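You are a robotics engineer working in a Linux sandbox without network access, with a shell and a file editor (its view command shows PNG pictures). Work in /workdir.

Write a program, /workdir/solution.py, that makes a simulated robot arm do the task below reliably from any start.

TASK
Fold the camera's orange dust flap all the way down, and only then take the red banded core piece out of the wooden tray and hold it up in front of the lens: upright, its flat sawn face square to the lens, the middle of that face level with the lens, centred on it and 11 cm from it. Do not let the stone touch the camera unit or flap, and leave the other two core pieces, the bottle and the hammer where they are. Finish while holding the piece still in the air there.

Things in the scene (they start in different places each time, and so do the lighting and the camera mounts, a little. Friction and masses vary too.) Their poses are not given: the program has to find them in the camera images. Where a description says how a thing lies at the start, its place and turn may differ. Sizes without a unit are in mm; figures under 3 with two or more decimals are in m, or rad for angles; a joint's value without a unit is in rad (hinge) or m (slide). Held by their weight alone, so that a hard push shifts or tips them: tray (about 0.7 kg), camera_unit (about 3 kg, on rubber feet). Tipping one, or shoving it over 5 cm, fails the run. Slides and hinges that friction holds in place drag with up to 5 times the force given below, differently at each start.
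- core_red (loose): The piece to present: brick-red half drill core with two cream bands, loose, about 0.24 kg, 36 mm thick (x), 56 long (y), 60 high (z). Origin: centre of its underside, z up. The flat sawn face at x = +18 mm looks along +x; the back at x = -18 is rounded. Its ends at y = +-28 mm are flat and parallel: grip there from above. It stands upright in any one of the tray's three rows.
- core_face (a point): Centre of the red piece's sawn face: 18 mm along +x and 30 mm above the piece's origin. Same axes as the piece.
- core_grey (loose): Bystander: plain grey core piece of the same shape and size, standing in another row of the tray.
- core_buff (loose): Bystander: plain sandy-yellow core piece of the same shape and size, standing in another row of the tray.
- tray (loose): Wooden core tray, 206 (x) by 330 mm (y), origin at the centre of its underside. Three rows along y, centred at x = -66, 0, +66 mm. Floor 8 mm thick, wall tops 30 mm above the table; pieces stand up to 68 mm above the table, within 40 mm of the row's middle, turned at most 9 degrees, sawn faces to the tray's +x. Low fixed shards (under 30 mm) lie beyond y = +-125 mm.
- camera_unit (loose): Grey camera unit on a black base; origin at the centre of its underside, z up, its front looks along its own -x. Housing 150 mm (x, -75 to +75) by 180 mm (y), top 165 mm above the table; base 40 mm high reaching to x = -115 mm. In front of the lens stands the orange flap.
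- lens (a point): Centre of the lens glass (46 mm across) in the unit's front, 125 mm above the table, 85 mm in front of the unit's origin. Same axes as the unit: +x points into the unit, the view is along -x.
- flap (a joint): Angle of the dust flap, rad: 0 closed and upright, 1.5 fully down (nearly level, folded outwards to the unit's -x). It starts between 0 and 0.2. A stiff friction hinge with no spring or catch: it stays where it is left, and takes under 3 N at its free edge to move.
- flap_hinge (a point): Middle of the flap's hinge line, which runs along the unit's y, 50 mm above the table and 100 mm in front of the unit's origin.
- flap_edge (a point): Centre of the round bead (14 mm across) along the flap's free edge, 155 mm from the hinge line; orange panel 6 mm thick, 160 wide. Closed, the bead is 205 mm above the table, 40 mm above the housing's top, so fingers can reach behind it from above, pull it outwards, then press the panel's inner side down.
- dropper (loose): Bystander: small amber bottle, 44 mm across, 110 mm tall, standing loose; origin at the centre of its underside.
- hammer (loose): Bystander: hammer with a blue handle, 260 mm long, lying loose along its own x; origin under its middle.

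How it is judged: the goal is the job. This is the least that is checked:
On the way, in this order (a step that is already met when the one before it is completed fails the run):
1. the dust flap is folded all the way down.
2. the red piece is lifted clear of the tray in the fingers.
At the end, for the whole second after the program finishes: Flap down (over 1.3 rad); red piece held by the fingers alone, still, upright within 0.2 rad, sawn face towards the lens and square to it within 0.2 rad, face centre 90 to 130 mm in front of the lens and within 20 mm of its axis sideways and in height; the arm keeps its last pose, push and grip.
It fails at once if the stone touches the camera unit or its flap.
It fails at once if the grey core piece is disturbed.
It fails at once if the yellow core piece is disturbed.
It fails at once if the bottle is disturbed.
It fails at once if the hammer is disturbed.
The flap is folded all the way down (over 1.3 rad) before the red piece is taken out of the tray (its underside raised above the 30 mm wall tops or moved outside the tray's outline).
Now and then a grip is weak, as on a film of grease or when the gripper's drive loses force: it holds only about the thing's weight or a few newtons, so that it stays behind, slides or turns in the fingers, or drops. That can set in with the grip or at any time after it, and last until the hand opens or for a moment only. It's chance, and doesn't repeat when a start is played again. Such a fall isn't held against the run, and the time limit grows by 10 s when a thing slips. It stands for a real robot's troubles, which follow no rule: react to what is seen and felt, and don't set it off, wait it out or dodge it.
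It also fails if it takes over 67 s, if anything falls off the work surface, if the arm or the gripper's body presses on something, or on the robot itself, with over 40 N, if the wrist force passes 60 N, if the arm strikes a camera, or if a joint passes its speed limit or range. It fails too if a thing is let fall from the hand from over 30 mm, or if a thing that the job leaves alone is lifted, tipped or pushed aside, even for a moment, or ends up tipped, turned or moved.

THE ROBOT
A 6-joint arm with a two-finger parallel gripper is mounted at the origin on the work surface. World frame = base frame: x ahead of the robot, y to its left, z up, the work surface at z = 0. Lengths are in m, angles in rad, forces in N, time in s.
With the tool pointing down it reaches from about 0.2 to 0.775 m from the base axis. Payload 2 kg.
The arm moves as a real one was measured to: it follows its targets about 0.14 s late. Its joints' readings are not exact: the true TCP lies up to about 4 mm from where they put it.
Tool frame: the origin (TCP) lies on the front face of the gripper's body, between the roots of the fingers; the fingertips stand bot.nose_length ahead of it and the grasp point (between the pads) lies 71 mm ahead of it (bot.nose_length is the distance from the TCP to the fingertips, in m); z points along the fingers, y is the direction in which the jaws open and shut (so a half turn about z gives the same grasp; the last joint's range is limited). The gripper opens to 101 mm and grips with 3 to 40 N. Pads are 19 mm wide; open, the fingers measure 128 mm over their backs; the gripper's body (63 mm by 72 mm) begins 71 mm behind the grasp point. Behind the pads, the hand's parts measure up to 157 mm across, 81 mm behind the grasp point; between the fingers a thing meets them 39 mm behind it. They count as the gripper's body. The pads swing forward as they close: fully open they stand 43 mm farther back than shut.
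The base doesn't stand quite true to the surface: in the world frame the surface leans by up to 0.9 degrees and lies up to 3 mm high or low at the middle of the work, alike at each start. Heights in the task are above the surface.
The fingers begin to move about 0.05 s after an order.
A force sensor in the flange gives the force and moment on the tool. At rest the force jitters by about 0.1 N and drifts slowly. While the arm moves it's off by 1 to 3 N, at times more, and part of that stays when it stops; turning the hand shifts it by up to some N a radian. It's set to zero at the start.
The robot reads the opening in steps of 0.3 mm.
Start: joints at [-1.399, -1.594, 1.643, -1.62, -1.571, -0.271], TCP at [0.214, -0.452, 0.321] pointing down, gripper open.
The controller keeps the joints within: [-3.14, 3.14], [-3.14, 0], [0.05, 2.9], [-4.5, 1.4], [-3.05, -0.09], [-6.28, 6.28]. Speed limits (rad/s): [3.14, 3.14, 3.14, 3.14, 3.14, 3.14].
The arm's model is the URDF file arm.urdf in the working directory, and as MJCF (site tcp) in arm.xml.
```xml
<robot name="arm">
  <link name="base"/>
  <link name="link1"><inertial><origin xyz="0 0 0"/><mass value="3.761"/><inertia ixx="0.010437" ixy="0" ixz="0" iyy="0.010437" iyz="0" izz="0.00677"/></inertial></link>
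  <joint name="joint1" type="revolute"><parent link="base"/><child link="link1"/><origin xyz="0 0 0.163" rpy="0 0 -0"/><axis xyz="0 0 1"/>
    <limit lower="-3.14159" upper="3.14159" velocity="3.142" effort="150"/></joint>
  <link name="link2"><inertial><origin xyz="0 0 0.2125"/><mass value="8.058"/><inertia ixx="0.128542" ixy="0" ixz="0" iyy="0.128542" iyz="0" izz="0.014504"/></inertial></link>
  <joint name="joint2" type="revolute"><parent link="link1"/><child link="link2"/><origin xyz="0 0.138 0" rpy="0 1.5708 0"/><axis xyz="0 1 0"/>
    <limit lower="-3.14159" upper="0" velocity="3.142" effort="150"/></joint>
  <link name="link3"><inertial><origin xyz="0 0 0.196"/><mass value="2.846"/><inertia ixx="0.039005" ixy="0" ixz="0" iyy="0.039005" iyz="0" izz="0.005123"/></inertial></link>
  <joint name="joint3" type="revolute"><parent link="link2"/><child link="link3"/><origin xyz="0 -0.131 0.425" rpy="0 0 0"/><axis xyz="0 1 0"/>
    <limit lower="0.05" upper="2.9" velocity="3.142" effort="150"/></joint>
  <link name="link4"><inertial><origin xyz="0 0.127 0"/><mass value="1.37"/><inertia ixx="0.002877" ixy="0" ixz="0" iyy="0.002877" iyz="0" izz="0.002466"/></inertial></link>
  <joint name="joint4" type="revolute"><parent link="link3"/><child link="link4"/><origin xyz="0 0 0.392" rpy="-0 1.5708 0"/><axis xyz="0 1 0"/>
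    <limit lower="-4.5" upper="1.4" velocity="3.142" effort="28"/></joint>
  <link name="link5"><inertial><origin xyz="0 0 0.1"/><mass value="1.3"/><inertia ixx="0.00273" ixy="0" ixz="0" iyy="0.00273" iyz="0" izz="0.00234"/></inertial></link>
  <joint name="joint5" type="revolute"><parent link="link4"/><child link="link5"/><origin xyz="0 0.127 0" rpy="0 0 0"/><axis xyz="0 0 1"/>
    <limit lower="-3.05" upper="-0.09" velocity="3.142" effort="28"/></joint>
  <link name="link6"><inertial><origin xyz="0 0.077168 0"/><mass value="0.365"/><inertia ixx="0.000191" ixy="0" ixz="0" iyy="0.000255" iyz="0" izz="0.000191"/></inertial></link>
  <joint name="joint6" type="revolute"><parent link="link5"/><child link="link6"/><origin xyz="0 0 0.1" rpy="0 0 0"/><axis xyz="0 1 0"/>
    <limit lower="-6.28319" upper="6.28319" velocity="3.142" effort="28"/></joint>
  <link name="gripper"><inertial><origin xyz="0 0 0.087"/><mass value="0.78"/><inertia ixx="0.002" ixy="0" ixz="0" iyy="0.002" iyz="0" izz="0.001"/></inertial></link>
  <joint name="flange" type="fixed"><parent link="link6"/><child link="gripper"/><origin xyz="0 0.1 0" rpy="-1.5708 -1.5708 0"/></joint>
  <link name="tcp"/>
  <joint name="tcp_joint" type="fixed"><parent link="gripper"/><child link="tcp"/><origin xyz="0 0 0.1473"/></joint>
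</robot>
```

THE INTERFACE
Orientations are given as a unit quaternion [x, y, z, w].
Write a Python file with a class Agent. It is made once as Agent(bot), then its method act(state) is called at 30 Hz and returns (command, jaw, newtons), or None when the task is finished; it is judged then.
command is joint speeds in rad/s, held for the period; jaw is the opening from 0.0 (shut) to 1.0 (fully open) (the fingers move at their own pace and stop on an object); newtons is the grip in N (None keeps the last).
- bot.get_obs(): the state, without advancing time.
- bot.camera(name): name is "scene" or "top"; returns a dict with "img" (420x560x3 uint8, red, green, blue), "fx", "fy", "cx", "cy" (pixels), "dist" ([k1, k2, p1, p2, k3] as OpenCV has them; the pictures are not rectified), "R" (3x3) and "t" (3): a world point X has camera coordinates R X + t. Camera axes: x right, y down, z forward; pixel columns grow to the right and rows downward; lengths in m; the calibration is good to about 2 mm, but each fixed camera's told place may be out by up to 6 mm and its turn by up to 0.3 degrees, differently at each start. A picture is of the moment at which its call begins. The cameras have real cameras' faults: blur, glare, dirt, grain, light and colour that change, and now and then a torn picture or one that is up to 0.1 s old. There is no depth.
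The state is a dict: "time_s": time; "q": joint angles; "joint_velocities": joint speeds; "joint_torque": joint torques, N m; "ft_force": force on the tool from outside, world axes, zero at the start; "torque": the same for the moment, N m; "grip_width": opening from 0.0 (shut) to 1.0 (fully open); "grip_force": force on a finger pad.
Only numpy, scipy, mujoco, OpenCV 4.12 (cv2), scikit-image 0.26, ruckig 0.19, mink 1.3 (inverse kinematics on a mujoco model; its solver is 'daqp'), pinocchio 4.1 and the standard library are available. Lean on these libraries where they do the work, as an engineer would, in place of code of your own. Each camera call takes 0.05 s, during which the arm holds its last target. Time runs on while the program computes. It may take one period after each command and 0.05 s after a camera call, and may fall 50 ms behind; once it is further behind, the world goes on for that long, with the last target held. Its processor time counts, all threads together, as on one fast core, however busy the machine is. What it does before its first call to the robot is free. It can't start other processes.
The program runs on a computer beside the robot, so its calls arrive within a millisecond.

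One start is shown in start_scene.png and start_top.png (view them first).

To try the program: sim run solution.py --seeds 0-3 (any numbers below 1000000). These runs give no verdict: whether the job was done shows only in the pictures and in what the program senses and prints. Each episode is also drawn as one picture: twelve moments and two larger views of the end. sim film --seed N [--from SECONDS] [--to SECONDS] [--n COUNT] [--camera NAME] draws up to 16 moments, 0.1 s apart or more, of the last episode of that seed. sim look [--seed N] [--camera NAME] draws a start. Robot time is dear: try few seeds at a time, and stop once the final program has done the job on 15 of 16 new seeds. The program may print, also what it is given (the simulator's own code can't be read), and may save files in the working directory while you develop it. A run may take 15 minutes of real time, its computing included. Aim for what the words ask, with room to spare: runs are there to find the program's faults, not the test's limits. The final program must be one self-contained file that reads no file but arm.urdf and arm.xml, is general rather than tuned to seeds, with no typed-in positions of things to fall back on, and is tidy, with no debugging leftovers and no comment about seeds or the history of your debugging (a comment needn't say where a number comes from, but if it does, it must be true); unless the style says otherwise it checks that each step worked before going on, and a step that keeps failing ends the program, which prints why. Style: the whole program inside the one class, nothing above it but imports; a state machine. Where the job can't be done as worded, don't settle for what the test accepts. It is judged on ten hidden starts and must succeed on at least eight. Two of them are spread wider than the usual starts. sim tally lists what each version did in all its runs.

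View /workdir/start_scene.png

View /workdir/start_top.png

```bash
cd /workdir; ls -la; cat arm.xml; sim --help; nproc; python -V
```

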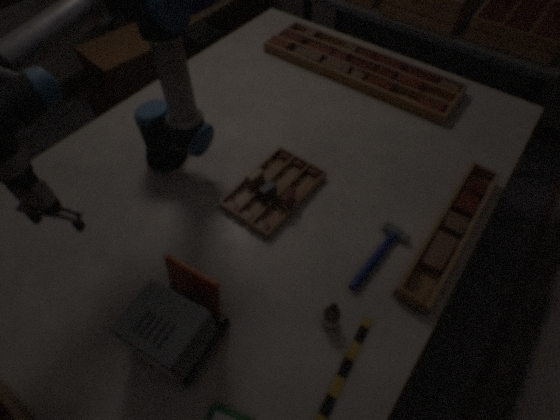

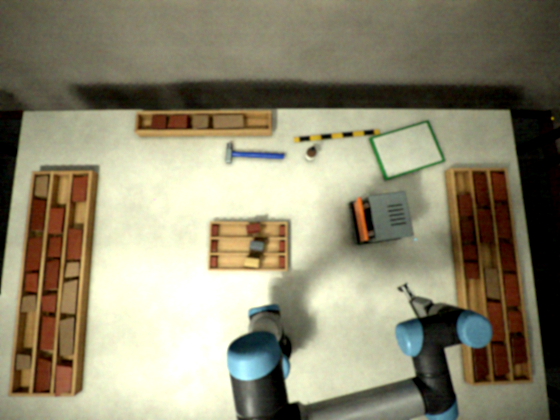

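```text
total 640
drwxr-xr-x  3 agent agent   4096 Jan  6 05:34 .
drwxr-xr-x 23 root  root    4096 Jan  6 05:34 ..
-rw-r--r--  1 agent agent   2854 Jan  1  1970 arm.urdf
-rw-r--r--  1 agent agent   1909 Jan  1  1970 arm.xml
drwxr-xr-x  2 agent agent   4096 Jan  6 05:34 pics
-rw-r--r--  1 agent agent 333320 Jan  1  1970 start_scene.png
-rw-r--r--  1 agent agent 296406 Jan  1  1970 start_top.png
<mujoco model="arm">
  <compiler angle="radian" eulerseq="XYZ"/>
  <worldbody>
    <body name="link1" pos="0 0 0.163" euler="0 0 -0">
      <joint name="joint1" axis="0 0 1" range="-3.14159 3.14159" armature="2.91"/>
      <inertial pos="0 0 0" mass="3.761" fullinertia="0.010437 0.010437 0.00677 0 0 0"/>
      <body name="link2" pos="0 0.138 0" euler="0 1.5708 0">
        <joint name="joint2" axis="0 1 0" range="-3.14159 0" armature="2.91"/>
        <inertial pos="0 0 0.2125" mass="8.058" fullinertia="0.128542 0.128542 0.014504 0 0 0"/>
        <body name="link3" pos="0 -0.131 0.425" euler="0 0 0">
          <joint name="joint3" axis="0 1 0" range="0.05 2.9" armature="2.58"/>
          <inertial pos="0 0 0.196" mass="2.846" fullinertia="0.039005 0.039005 0.005123 0 0 0"/>
          <body name="link4" pos="0 0 0.392" euler="-0 1.5708 0">
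            <joint name="joint4" axis="0 1 0" range="-4.5 1.4" armature="0.302"/>
            <inertial pos="0 0.127 0" mass="1.37" fullinertia="0.002877 0.002877 0.002466 0 0 0"/>
            <body name="link5" pos="0 0.127 0" euler="0 0 0">
              <joint name="joint5" axis="0 0 1" range="-3.05 -0.09" armature="0.297"/>
              <inertial pos="0 0 0.1" mass="1.3" fullinertia="0.00273 0.00273 0.00234 0 0 0"/>
              <body name="link6" pos="0 0 0.1" euler="0 0 0">
                <joint name="joint6" axis="0 1 0" range="-6.28319 6.28319" armature="0.292"/>
                <inertial pos="0 0.077168 0" mass="0.365" fullinertia="0.000191 0.000255 0.000191 0 0 0"/>
                <body name="gripper" pos="0 0.1 0" euler="-1.5708 -1.5708 0">
                  <inertial pos="0 0 0.087" mass="0.78" diaginertia="0.002 0.002 0.001"/>
                  <site name="tcp" pos="0 0 0.1473"/>
                </body>
              </body>
            </body>
          </body>
        </body>
      </body>
    </body>
  </worldbody>
</mujoco>usage: sim [-h] {run,look,film,tally} ...

positional arguments:
  {run,look,film,tally}

options:
  -h, --help            show this help message and exit
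4
Python 3.13.15
```

```bash
cd /workdir; for c in run look film tally; do sim $c --help; done; ls pics; pip list 2>/dev/null
```

```text
usage: sim run [-h] [--seeds SEEDS] [--film] program

positional arguments:
  program

options:
  -h, --help     show this help message and exit
  --seeds SEEDS
  --film
usage: sim look [-h] [--seed SEED] [--camera CAMERA]

options:
  -h, --help       show this help message and exit
  --seed SEED
  --camera CAMERA
usage: sim film [-h] [--seed SEED] [--from START] [--to STOP] [--n N]
                [--camera CAMERA]

options:
  -h, --help       show this help message and exit
  --seed SEED
  --from START
  --to STOP
  --n N
  --camera CAMERA
usage: sim tally [-h] [program]

positional arguments:
  program

options:
  -h, --help  show this help message and exit
```

```bash
cd /workdir; mkdir -p data; cat > cap.py <<'E'
import numpy as np, pickle, time, os
class Agent:
    def __init__(s,bot):
        s.bot=bot
        print([a for a in dir(bot) if not a.startswith('_')], bot.nose_length)
    def act(s,st):
        print(st)
        d={'scene':[],'top':[],'st':st}
        for i in range(6):
            for c in ('scene','top'):
                d[c].append(s.bot.camera(c))
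        print(s.bot.get_obs()['time_s'])
        for c in ('scene','top'):
            print({k:v for k,v in d[c][0].items() if k!='img'})
        n=len(os.listdir('data'))
        pickle.dump(d,open(f'data/cap{n}.pkl','wb'))
        return None
E
time sim run cap.py --seeds 0-1; ls data pics
```

```text
seed 0: ran (1.9 s)
  peaks (forces smoothed over 0.04 s; joint_speed as a share of its limit): {'wrist_N': 0.03, 'joint_speed': 0.0}
  printed:
    ['PlanningError', 'camera', 'get_obs', 'nose_length'] 0.0862
    {'time_s': 0.0, 'q': array([-1.399308, -1.5939  ,  1.643412, -1.6203  , -1.5708  , -0.27132 ]), 'joint_velocities': array([ 0.00227739, -0.00043991, -0.00330167, -0.00155792, -0.002473  ,
           -0.00031986]), 'joint_torque': array([ 2.20126776e-01, -2.18702404e+01, -2.24958174e+01, -2.40107436e+00,
            3.85129424e-03,  4.20640398e-03]), 'ft_force': array([0., 0., 0.]), 'torque': array([-3.85822210e-05, -5.42864176e-04,  3.28384186e-04]), 'grip_force': 0.0, 'grip_width': 0.9988392857142858}
    0.6
    {'fx': 376.075, 'fy': 375.90000000000003, 'cx': 280.375, 'cy': 209.85, 'dist': array([-0.028 ,  0.0185,  0.    ,  0.    ,  0.    ]), 'R': array([[ 0.81456523,  0.580045  , -0.00559287],
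           [ 0.47416561, -0.67136938, -0.56958769],
           [-0.33414137,  0.46131438, -0.82191154]]), 't': array([-0.44180811, -0.20975611,  1.39514391])}
    {'fx': 290.75, 'fy': 290.75, 'cx': 284.0, 'cy': 210.75, 'dist': array([-0.0238,  0.    ,  0.    ,  0.    ,  0.    ]), 'R': array([[-0.00730672, -0.99989251,  0.01271124],
           [-0.98548775,  0.00504449, -0.16967158],
           [ 0.16958922, -0.01376651, -0.98541868]]), 't': array([-0.04122665,  0.59282415,  1.18226804])}
seed 1: ran (1.9 s)
  peaks (forces smoothed over 0.04 s; joint_speed as a share of its limit): {'wrist_N': 0.03, 'joint_speed': 0.0}
  printed:
    ['PlanningError', 'camera', 'get_obs', 'nose_length'] 0.0862
    {'time_s': 0.0, 'q': array([-1.399296, -1.5939  ,  1.6434  , -1.6203  , -1.5708  , -0.271296]), 'joint_velocities': array([ 0.00010261,  0.00109316, -0.00283783, -0.00037992,  0.00357875,
            0.00242421]), 'joint_torque': array([ 2.22429220e-01, -2.18841633e+01, -2.24905624e+01, -2.39949758e+00,
            1.55840324e-02,  9.84676011e-03]), 'ft_force': array([0., 0., 0.]), 'torque': array([0.0062921 , 0.00419449, 0.00237093]), 'grip_force': 0.0, 'grip_width': 0.9988392857142858}
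    0.6
    {'fx': 376.075, 'fy': 375.90000000000003, 'cx': 280.375, 'cy': 209.85, 'dist': array([-0.028 ,  0.0185,  0.    ,  0.    ,  0.    ]), 'R': array([[ 8.24605834e-01,  5.65707522e-01,  4.66683170e-04],
           [ 4.52498849e-01, -6.59091206e-01, -6.00702567e-01],
           [-3.39514373e-01,  4.95554015e-01, -7.99472456e-01]]), 't': array([-0.45482306, -0.18989963,  1.37648637])}
    {'fx': 290.75, 'fy': 290.75, 'cx': 284.0, 'cy': 210.75, 'dist': array([-0.0238,  0.    ,  0.    ,  0.    ,  0.    ]), 'R': array([[-0.01987404, -0.99978072,  0.00659835],
           [-0.9838307 ,  0.01838119, -0.17815521],
           [ 0.17799486, -0.01003233, -0.98398028]]), 't': array([-0.01835133,  0.58960819,  1.20115718])}
2 run
data:
cap0.pkl
cap1.pkl

pics:

real	0m3.890s
user	0m0.018s
sys	0m0.005s
```

```bash
cd /workdir; sed -i '/print/d' cap.py; sim run cap.py --seeds 2-15 | tail -3; cat > view.py <<'E'
import pickle,numpy as np,cv2,sys
def load(i): return pickle.load(open(f'data/cap{i}.pkl','rb'))
if __name__=='__main__':
  for cam in ('scene','top'):
    for g in range(2):
        ims=[]
        for i in range(8*g,8*g+8):
            d=load(i); im=np.median([f['img'] for f in d[cam]],0).astype(np.uint8)
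            im=im[:,:,::-1].copy(); cv2.putText(im,str(i),(5,20),0,0.7,(0,255,0),2); ims.append(im)
        ims.append(ims[0]*0)
        cv2.imwrite(f'm_{cam}{g}.png',np.vstack([np.hstack(ims[3*r:3*r+3]) for r in range(3)]))
E
python view.py
```

View /workdir/m_scene0.png

View /workdir/m_top0.png

View /workdir/m_scene1.png

View /workdir/m_top1.png

```text
        ^
    IndentationError: expected an indented block after 'for' statement on line 10
14 run
Traceback (most recent call last):
  File "/workdir/view.py", line 8, in <module>
    d=load(i); im=np.median([f['img'] for f in d[cam]],0).astype(np.uint8)
  File "/workdir/view.py", line 2, in load
    def load(i): return pickle.load(open(f'data/cap{i}.pkl','rb'))
                                    ~~~~^^^^^^^^^^^^^^^^^^^^^^^^^
FileNotFoundError: [Errno 2] No such file or directory: 'data/cap2.pkl'
```

```text
The path /workdir/m_scene0.png does not exist. Please provide a valid path.
```

```text
The path /workdir/m_top0.png does not exist. Please provide a valid path.
```

```text
The path /workdir/m_scene1.png does not exist. Please provide a valid path.
```

```text
The path /workdir/m_top1.png does not exist. Please provide a valid path.
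```

```bash
cd /workdir; cat > cap.py <<'E'
import numpy as np, pickle, time, os
class Agent:
    def __init__(s,bot):
        s.bot=bot
    def act(s,st):
        d={'scene':[],'top':[],'st':st}
        for i in range(6):
            for c in ('scene','top'):
                d[c].append(s.bot.camera(c))
        n=len(os.listdir('data'))
        pickle.dump(d,open(f'data/cap{n}.pkl','wb'))
        print(n)
        return None
E
sim run cap.py --seeds 2-15 | grep -v peaks | tr '\n' ' '; python view.py
```

View /workdir/m_scene0.png

View /workdir/m_top0.png

View /workdir/m_scene1.png

View /workdir/m_top1.png

```text
seed 2: ran (1.9 s)   printed:     5 seed 3: ran (1.9 s)   printed:     4 seed 4: ran (1.9 s)   printed:     2 seed 5: ran (1.9 s)   printed:     3 seed 6: ran (1.9 s)   printed:     6 seed 7: ran (1.9 s)   printed:     8 seed 8: ran (1.9 s)   printed:     7 seed 9: ran (1.9 s)   printed:     9 seed 10: ran (1.9 s)   printed:     11 seed 11: ran (1.9 s)   printed:     10 seed 12: ran (1.9 s)   printed:     12 seed 13: ran (1.9 s)   printed:     13 seed 14: ran (1.9 s)   printed:     14 seed 15: ran (1.9 s)   printed:     15 14 run
```

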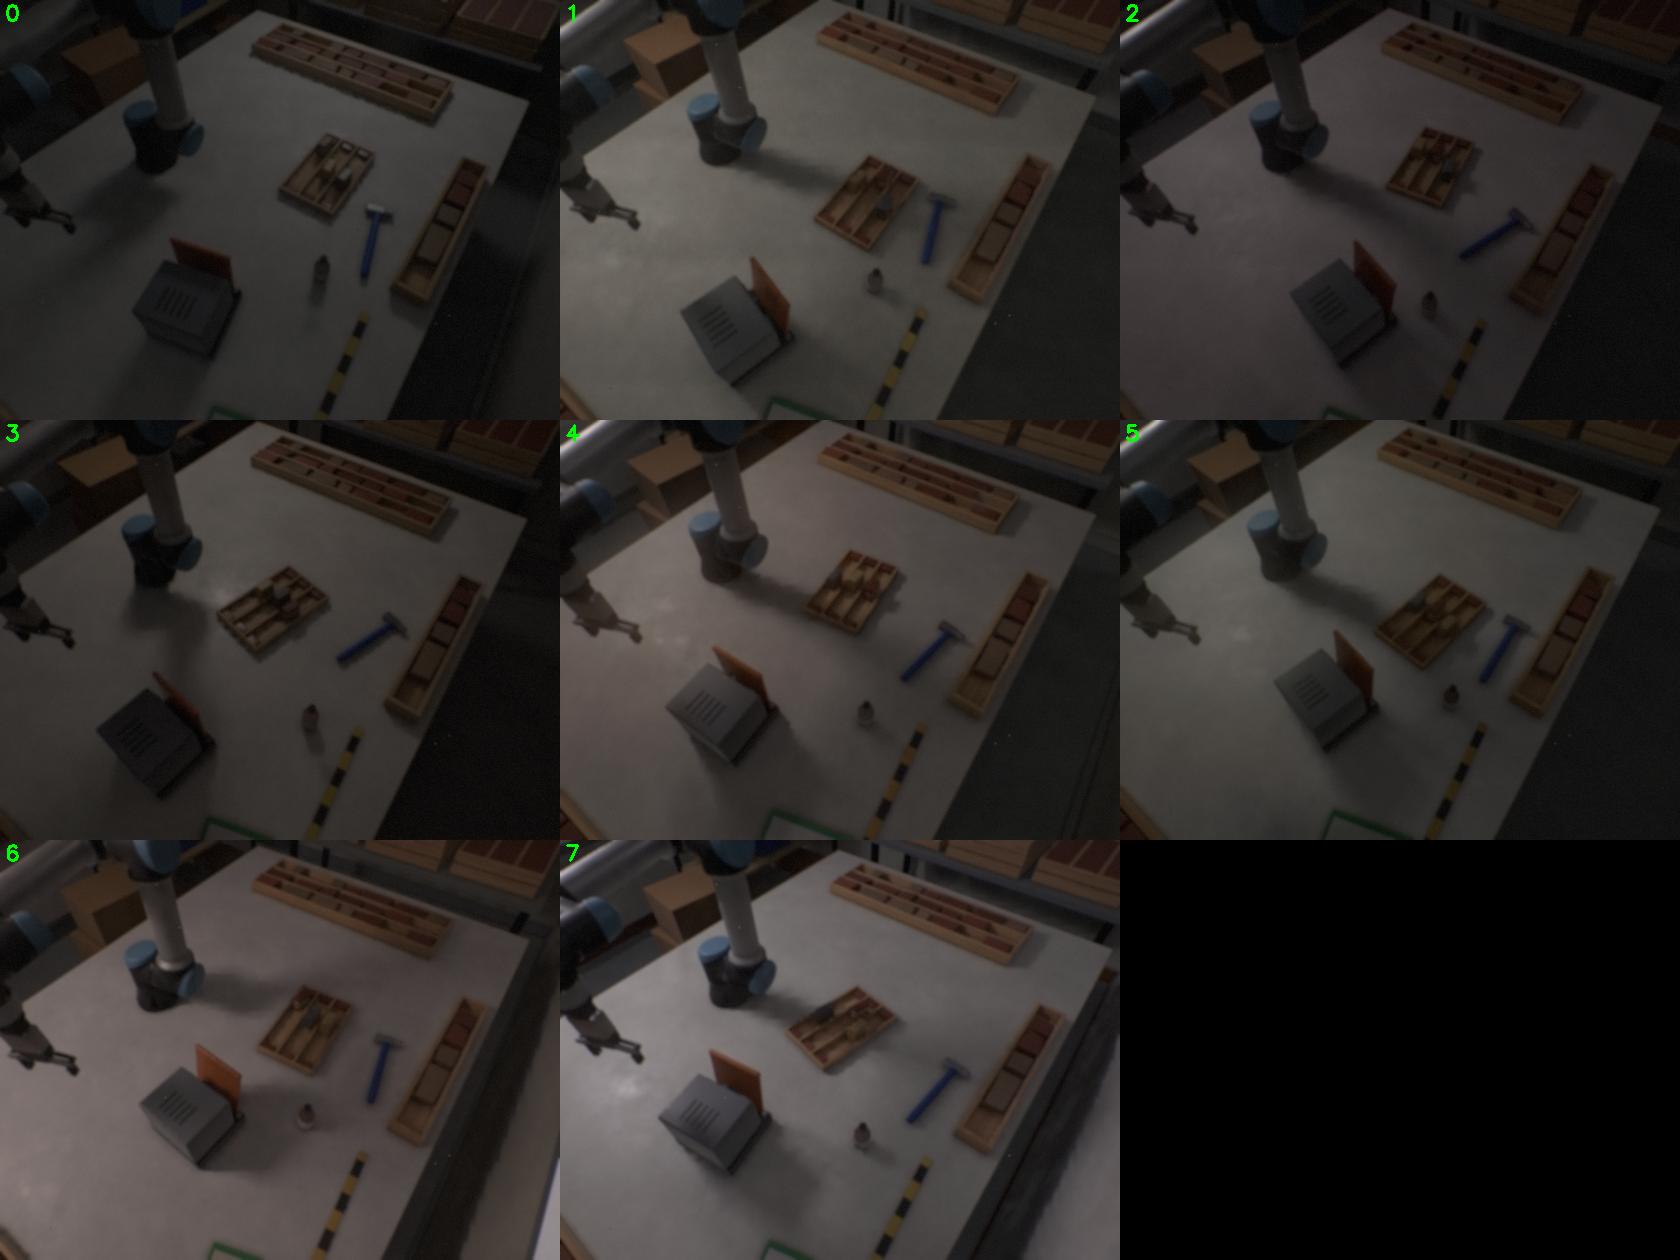

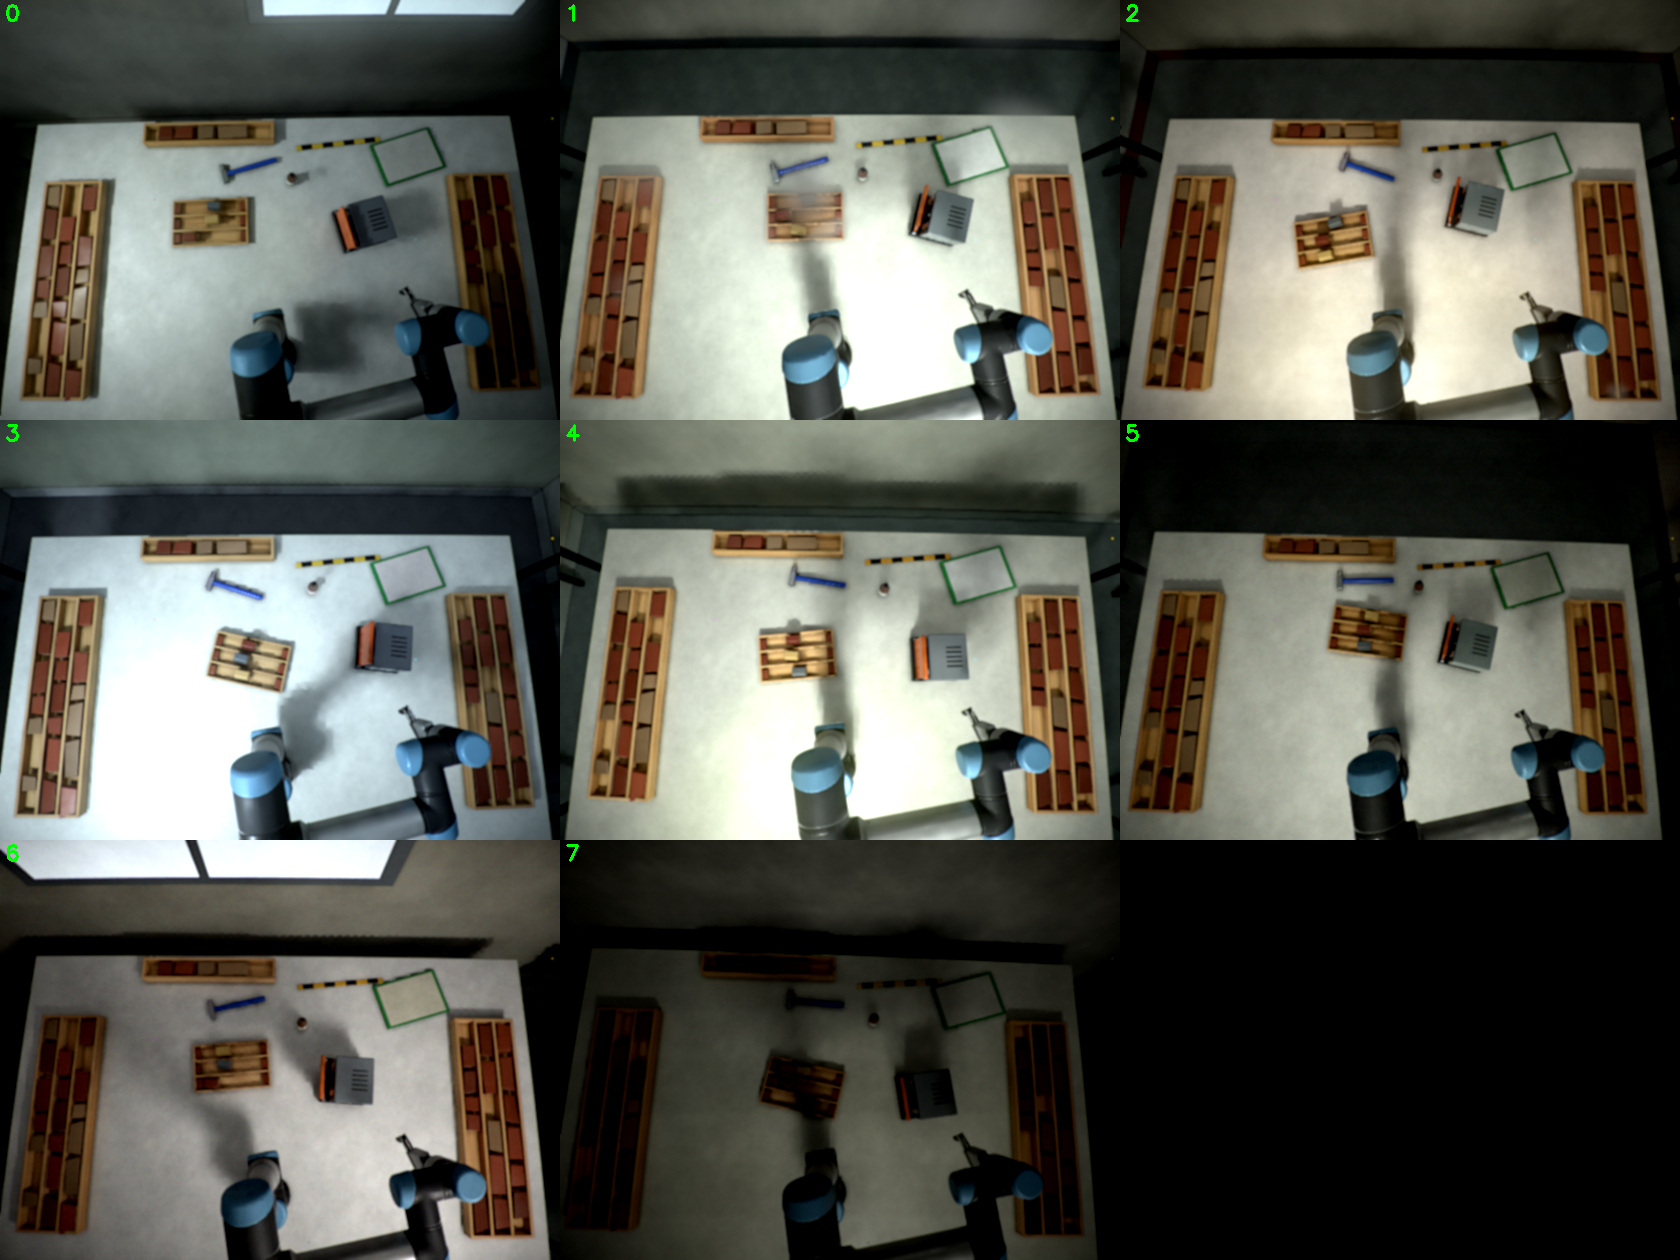

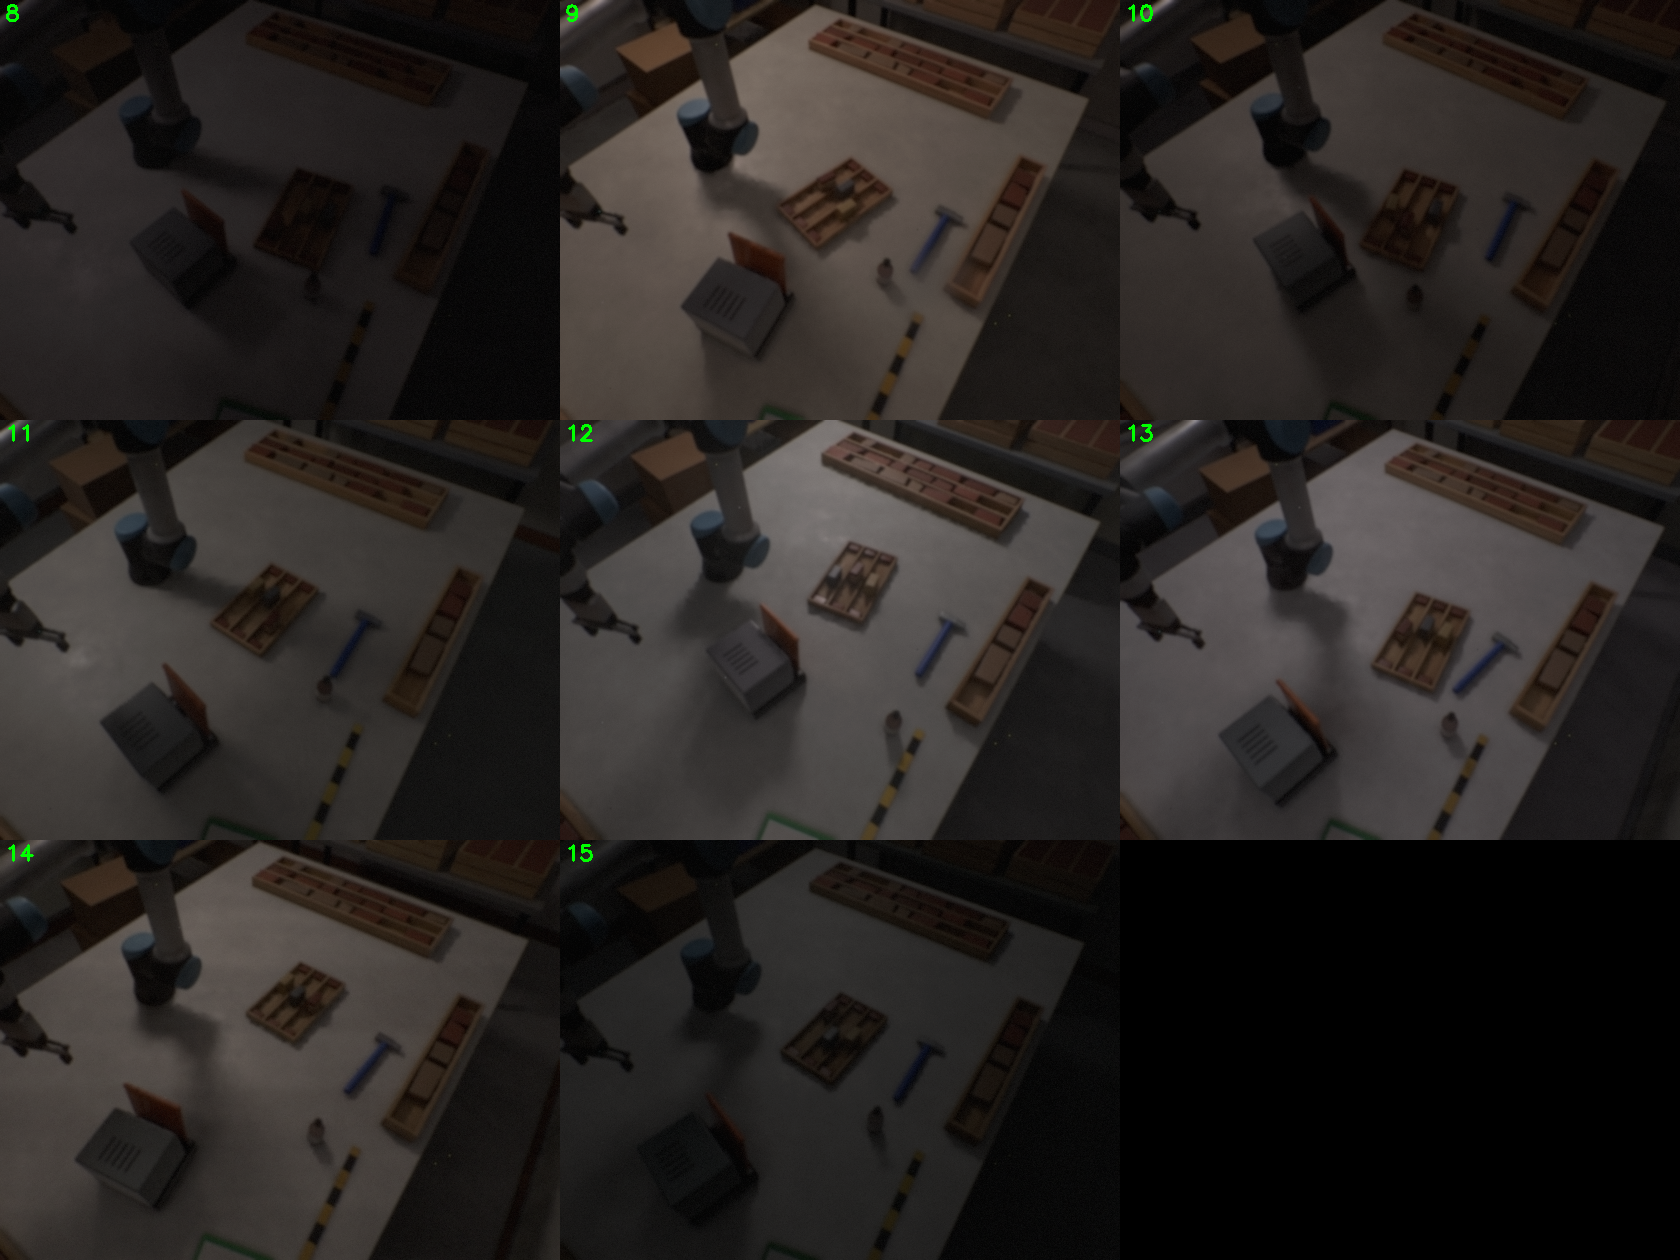

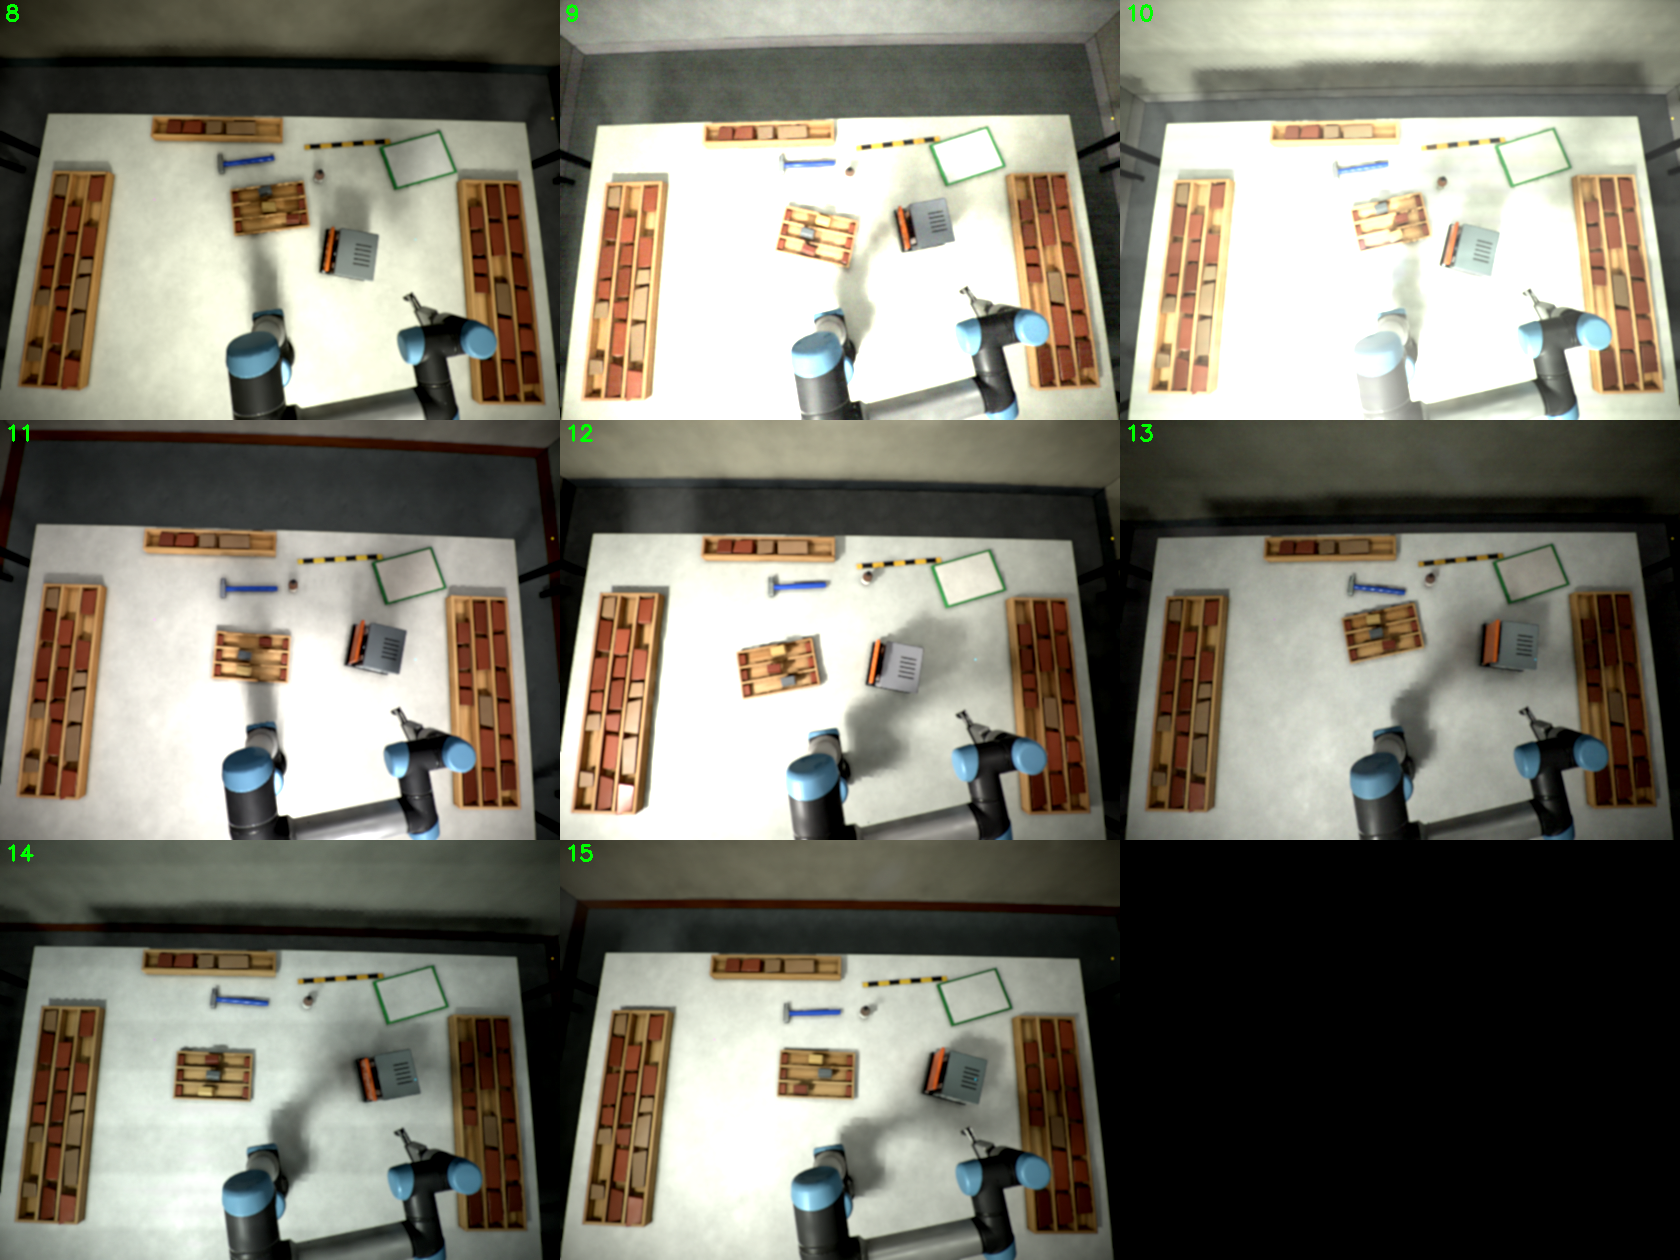

